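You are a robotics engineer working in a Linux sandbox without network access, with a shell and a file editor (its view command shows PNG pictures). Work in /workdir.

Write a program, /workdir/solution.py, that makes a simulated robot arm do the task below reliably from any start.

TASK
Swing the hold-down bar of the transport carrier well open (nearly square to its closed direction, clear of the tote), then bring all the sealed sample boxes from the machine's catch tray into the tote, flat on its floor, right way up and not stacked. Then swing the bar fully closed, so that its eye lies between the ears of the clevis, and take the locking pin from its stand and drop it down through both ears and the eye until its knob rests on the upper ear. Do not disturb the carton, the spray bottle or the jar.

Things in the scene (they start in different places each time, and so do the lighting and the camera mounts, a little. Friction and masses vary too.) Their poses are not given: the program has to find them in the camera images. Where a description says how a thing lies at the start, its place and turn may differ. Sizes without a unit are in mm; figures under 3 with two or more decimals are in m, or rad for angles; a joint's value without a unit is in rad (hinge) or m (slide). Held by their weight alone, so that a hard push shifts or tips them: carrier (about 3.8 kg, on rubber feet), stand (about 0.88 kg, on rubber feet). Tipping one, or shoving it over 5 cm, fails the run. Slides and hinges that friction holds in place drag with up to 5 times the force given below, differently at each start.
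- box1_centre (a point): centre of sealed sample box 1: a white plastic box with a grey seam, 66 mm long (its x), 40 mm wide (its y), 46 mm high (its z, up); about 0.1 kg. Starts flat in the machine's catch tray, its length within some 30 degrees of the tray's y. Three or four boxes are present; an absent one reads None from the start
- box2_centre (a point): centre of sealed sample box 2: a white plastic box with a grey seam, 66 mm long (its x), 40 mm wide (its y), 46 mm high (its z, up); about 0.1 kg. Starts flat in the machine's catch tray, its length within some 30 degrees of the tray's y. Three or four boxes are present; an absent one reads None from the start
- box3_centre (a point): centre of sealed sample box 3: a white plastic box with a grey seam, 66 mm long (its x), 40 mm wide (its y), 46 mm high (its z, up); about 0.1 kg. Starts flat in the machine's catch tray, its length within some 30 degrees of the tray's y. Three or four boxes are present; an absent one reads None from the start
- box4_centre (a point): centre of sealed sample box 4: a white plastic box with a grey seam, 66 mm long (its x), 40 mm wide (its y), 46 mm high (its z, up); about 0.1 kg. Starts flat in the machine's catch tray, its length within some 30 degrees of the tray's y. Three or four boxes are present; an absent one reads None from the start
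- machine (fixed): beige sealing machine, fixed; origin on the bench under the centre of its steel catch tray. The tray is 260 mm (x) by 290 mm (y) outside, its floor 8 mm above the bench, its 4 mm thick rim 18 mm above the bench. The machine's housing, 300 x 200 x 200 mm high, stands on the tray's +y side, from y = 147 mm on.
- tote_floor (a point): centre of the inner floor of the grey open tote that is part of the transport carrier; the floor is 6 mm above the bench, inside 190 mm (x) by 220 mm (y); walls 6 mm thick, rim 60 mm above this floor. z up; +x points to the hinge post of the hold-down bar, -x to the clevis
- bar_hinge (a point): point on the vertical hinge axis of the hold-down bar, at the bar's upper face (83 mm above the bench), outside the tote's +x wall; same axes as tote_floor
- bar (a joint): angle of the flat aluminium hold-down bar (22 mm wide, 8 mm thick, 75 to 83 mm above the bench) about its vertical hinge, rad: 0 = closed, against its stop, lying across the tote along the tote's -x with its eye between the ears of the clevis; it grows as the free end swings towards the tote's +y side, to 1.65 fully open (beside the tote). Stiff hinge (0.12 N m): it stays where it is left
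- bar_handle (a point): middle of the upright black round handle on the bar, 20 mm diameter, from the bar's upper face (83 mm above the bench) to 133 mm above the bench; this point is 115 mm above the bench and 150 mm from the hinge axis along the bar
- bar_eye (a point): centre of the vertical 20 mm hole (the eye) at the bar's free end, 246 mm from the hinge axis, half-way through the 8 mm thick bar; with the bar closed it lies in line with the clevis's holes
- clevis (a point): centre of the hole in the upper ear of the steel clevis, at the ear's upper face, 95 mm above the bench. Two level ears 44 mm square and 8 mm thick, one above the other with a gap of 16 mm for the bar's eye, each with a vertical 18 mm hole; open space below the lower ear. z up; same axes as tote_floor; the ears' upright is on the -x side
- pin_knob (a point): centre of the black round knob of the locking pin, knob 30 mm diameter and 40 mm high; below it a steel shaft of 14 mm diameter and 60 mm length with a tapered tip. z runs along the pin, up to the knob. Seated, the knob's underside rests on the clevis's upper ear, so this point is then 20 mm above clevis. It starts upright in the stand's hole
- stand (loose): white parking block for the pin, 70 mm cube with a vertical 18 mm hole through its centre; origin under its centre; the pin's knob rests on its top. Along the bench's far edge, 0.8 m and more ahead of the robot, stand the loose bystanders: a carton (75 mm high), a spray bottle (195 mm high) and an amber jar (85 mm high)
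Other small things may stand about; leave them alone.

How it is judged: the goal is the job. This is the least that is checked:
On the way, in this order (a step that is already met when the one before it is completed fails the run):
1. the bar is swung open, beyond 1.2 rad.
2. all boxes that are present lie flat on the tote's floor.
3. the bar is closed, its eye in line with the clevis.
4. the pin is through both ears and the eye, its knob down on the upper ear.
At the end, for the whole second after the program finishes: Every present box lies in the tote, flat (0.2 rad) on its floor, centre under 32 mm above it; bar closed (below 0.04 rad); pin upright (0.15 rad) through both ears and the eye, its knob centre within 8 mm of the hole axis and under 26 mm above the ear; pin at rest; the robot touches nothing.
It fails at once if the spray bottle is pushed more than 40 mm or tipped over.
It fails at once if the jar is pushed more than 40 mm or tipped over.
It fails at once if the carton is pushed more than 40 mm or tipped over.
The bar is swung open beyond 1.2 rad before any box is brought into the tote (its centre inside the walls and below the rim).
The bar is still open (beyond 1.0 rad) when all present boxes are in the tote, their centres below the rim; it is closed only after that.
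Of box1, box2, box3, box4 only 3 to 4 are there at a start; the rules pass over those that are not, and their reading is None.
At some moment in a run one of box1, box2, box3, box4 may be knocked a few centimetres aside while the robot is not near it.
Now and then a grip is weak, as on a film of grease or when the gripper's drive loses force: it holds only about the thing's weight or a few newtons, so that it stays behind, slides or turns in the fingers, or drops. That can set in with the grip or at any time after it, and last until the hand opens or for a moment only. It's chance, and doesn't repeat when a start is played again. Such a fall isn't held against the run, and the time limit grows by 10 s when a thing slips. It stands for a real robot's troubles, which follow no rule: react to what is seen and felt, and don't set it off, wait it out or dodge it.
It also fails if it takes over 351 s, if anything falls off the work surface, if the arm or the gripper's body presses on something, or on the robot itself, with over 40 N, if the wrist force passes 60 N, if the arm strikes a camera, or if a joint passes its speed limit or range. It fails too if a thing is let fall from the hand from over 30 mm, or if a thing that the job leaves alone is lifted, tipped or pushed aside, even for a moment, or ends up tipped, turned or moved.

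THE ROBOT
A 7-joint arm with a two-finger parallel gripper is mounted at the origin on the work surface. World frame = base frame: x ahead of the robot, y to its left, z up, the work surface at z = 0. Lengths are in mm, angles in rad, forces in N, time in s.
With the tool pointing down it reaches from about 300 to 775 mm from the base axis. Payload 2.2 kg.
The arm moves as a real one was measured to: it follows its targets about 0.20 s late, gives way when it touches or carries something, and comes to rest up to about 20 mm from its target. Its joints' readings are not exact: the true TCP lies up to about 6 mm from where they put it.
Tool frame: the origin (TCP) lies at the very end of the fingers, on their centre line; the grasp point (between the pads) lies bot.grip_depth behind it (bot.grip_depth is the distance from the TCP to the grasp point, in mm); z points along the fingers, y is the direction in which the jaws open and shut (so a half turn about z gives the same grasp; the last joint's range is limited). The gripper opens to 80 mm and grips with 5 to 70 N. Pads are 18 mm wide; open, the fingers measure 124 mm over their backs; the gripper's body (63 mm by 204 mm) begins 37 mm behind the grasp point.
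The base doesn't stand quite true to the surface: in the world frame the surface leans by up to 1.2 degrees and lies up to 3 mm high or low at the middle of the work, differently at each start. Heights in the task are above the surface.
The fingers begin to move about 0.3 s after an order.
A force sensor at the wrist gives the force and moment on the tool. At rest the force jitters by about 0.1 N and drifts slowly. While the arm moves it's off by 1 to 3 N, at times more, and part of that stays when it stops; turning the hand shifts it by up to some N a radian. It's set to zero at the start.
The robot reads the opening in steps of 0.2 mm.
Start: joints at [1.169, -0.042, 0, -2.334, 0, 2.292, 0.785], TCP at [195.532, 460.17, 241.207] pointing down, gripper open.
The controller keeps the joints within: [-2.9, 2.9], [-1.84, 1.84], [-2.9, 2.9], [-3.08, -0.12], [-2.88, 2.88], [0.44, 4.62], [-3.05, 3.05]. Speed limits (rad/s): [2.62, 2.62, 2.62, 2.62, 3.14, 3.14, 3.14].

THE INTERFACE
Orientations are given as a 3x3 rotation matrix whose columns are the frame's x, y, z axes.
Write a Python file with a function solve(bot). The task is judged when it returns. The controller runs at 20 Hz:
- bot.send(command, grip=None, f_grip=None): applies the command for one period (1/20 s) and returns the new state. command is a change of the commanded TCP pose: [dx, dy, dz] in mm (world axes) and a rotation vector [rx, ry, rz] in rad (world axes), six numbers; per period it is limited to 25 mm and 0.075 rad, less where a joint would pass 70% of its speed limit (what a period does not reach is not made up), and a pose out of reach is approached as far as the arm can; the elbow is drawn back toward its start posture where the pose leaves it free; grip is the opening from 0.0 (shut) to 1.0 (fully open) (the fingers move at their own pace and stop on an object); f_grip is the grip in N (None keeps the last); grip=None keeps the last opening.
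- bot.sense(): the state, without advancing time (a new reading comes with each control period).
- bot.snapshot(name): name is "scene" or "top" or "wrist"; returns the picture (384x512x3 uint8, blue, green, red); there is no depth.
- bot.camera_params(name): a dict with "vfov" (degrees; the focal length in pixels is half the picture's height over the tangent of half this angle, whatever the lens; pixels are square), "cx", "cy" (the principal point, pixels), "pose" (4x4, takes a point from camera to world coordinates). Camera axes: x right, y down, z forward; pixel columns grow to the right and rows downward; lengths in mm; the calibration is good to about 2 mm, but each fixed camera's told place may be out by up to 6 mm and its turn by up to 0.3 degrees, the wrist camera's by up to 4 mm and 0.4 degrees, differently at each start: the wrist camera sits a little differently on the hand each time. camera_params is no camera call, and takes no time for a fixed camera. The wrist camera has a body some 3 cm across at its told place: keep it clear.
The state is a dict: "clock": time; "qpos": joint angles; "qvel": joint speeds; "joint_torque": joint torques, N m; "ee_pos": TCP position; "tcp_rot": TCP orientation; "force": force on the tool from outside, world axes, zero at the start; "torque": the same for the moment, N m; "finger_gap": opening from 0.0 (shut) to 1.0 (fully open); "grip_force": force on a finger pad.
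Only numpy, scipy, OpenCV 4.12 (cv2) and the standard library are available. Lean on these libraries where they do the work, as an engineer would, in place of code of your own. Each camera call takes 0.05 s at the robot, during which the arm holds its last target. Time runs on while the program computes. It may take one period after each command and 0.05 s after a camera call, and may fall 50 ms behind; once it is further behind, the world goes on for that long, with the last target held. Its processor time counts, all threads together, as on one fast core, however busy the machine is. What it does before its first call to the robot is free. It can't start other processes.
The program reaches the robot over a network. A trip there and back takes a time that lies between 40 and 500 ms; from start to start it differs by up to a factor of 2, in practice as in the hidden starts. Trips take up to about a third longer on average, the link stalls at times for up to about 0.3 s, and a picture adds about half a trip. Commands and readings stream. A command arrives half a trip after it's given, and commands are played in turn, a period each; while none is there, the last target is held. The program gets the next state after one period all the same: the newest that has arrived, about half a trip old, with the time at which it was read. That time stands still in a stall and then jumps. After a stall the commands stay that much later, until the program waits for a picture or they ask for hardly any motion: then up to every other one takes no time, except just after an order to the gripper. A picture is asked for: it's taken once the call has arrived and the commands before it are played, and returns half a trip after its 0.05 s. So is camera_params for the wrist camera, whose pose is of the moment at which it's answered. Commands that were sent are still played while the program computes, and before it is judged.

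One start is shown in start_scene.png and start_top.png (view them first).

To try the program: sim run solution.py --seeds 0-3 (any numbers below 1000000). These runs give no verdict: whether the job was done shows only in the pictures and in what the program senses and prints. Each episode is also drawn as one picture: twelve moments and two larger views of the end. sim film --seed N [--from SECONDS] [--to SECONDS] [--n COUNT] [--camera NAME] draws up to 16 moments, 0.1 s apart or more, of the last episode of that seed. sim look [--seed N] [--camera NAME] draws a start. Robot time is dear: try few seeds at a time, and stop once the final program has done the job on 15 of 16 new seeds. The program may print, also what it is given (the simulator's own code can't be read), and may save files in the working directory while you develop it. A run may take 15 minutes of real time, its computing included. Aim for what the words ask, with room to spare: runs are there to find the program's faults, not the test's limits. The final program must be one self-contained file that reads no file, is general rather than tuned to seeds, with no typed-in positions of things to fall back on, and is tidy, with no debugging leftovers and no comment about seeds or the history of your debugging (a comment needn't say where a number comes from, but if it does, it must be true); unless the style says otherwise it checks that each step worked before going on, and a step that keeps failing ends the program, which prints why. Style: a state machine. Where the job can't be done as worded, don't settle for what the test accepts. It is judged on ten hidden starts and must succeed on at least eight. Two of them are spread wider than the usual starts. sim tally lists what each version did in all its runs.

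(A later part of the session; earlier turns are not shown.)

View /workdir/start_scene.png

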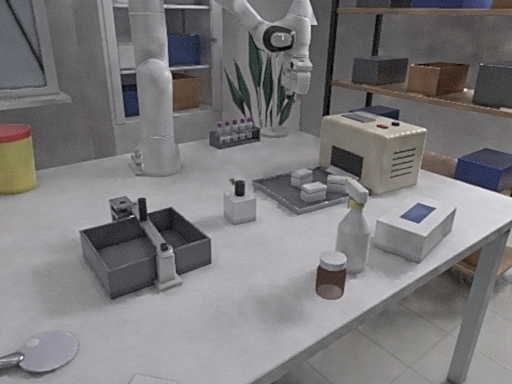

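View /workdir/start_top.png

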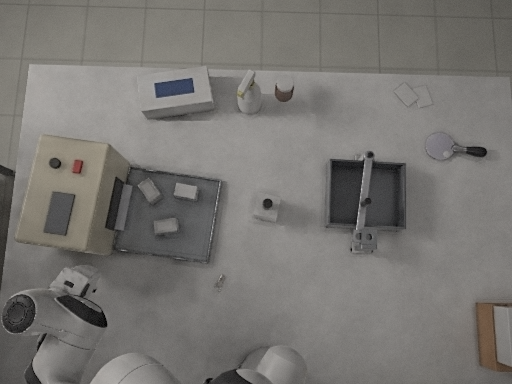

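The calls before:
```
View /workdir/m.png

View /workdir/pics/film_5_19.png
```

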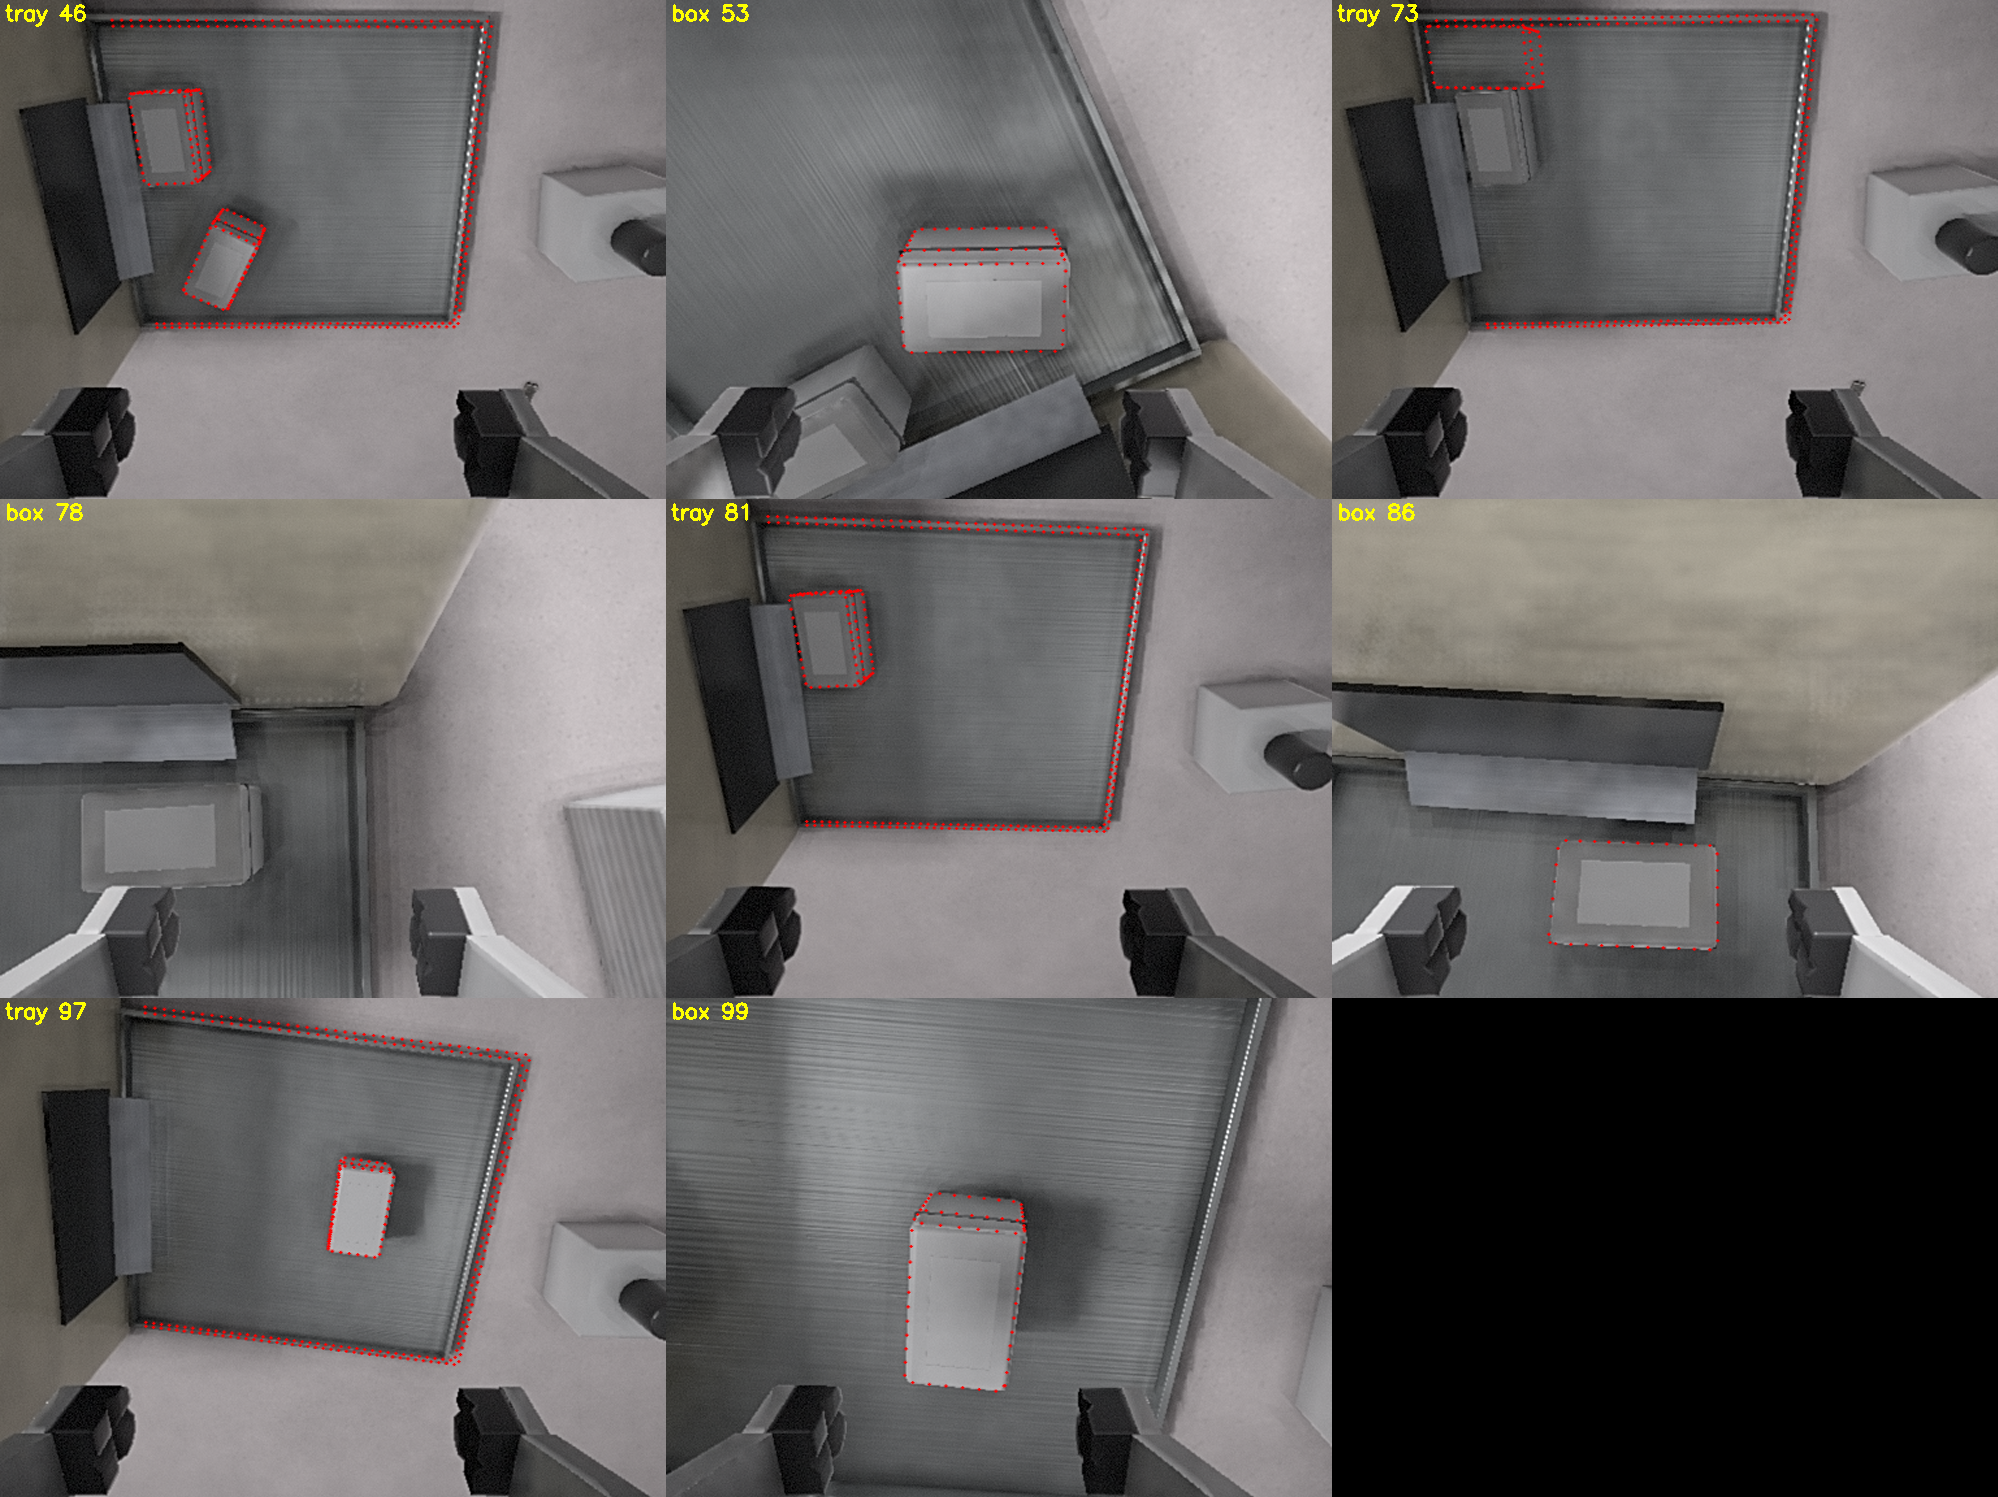

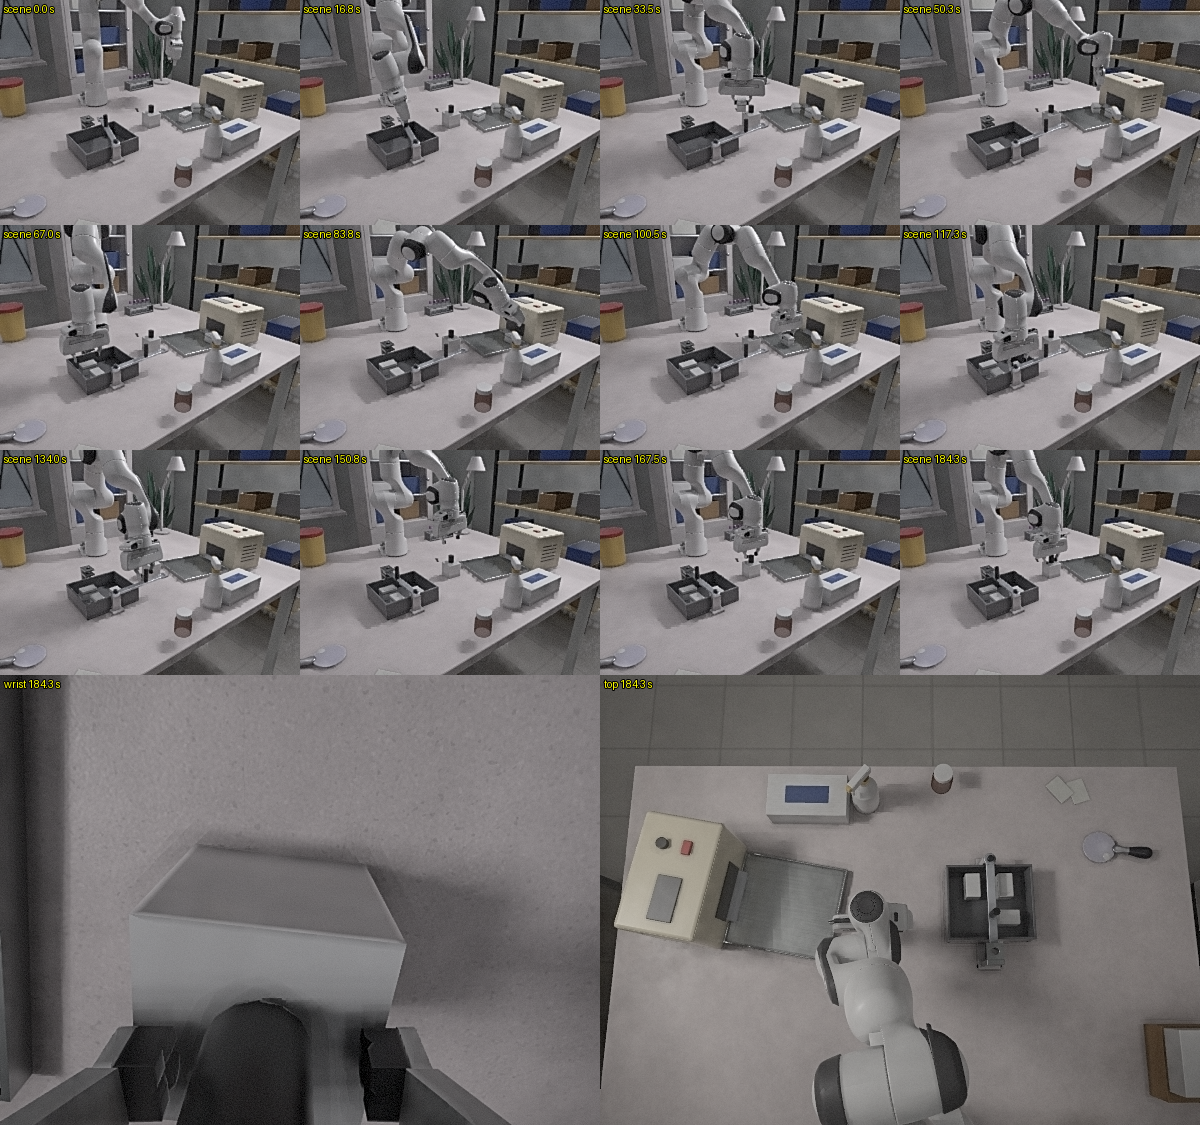

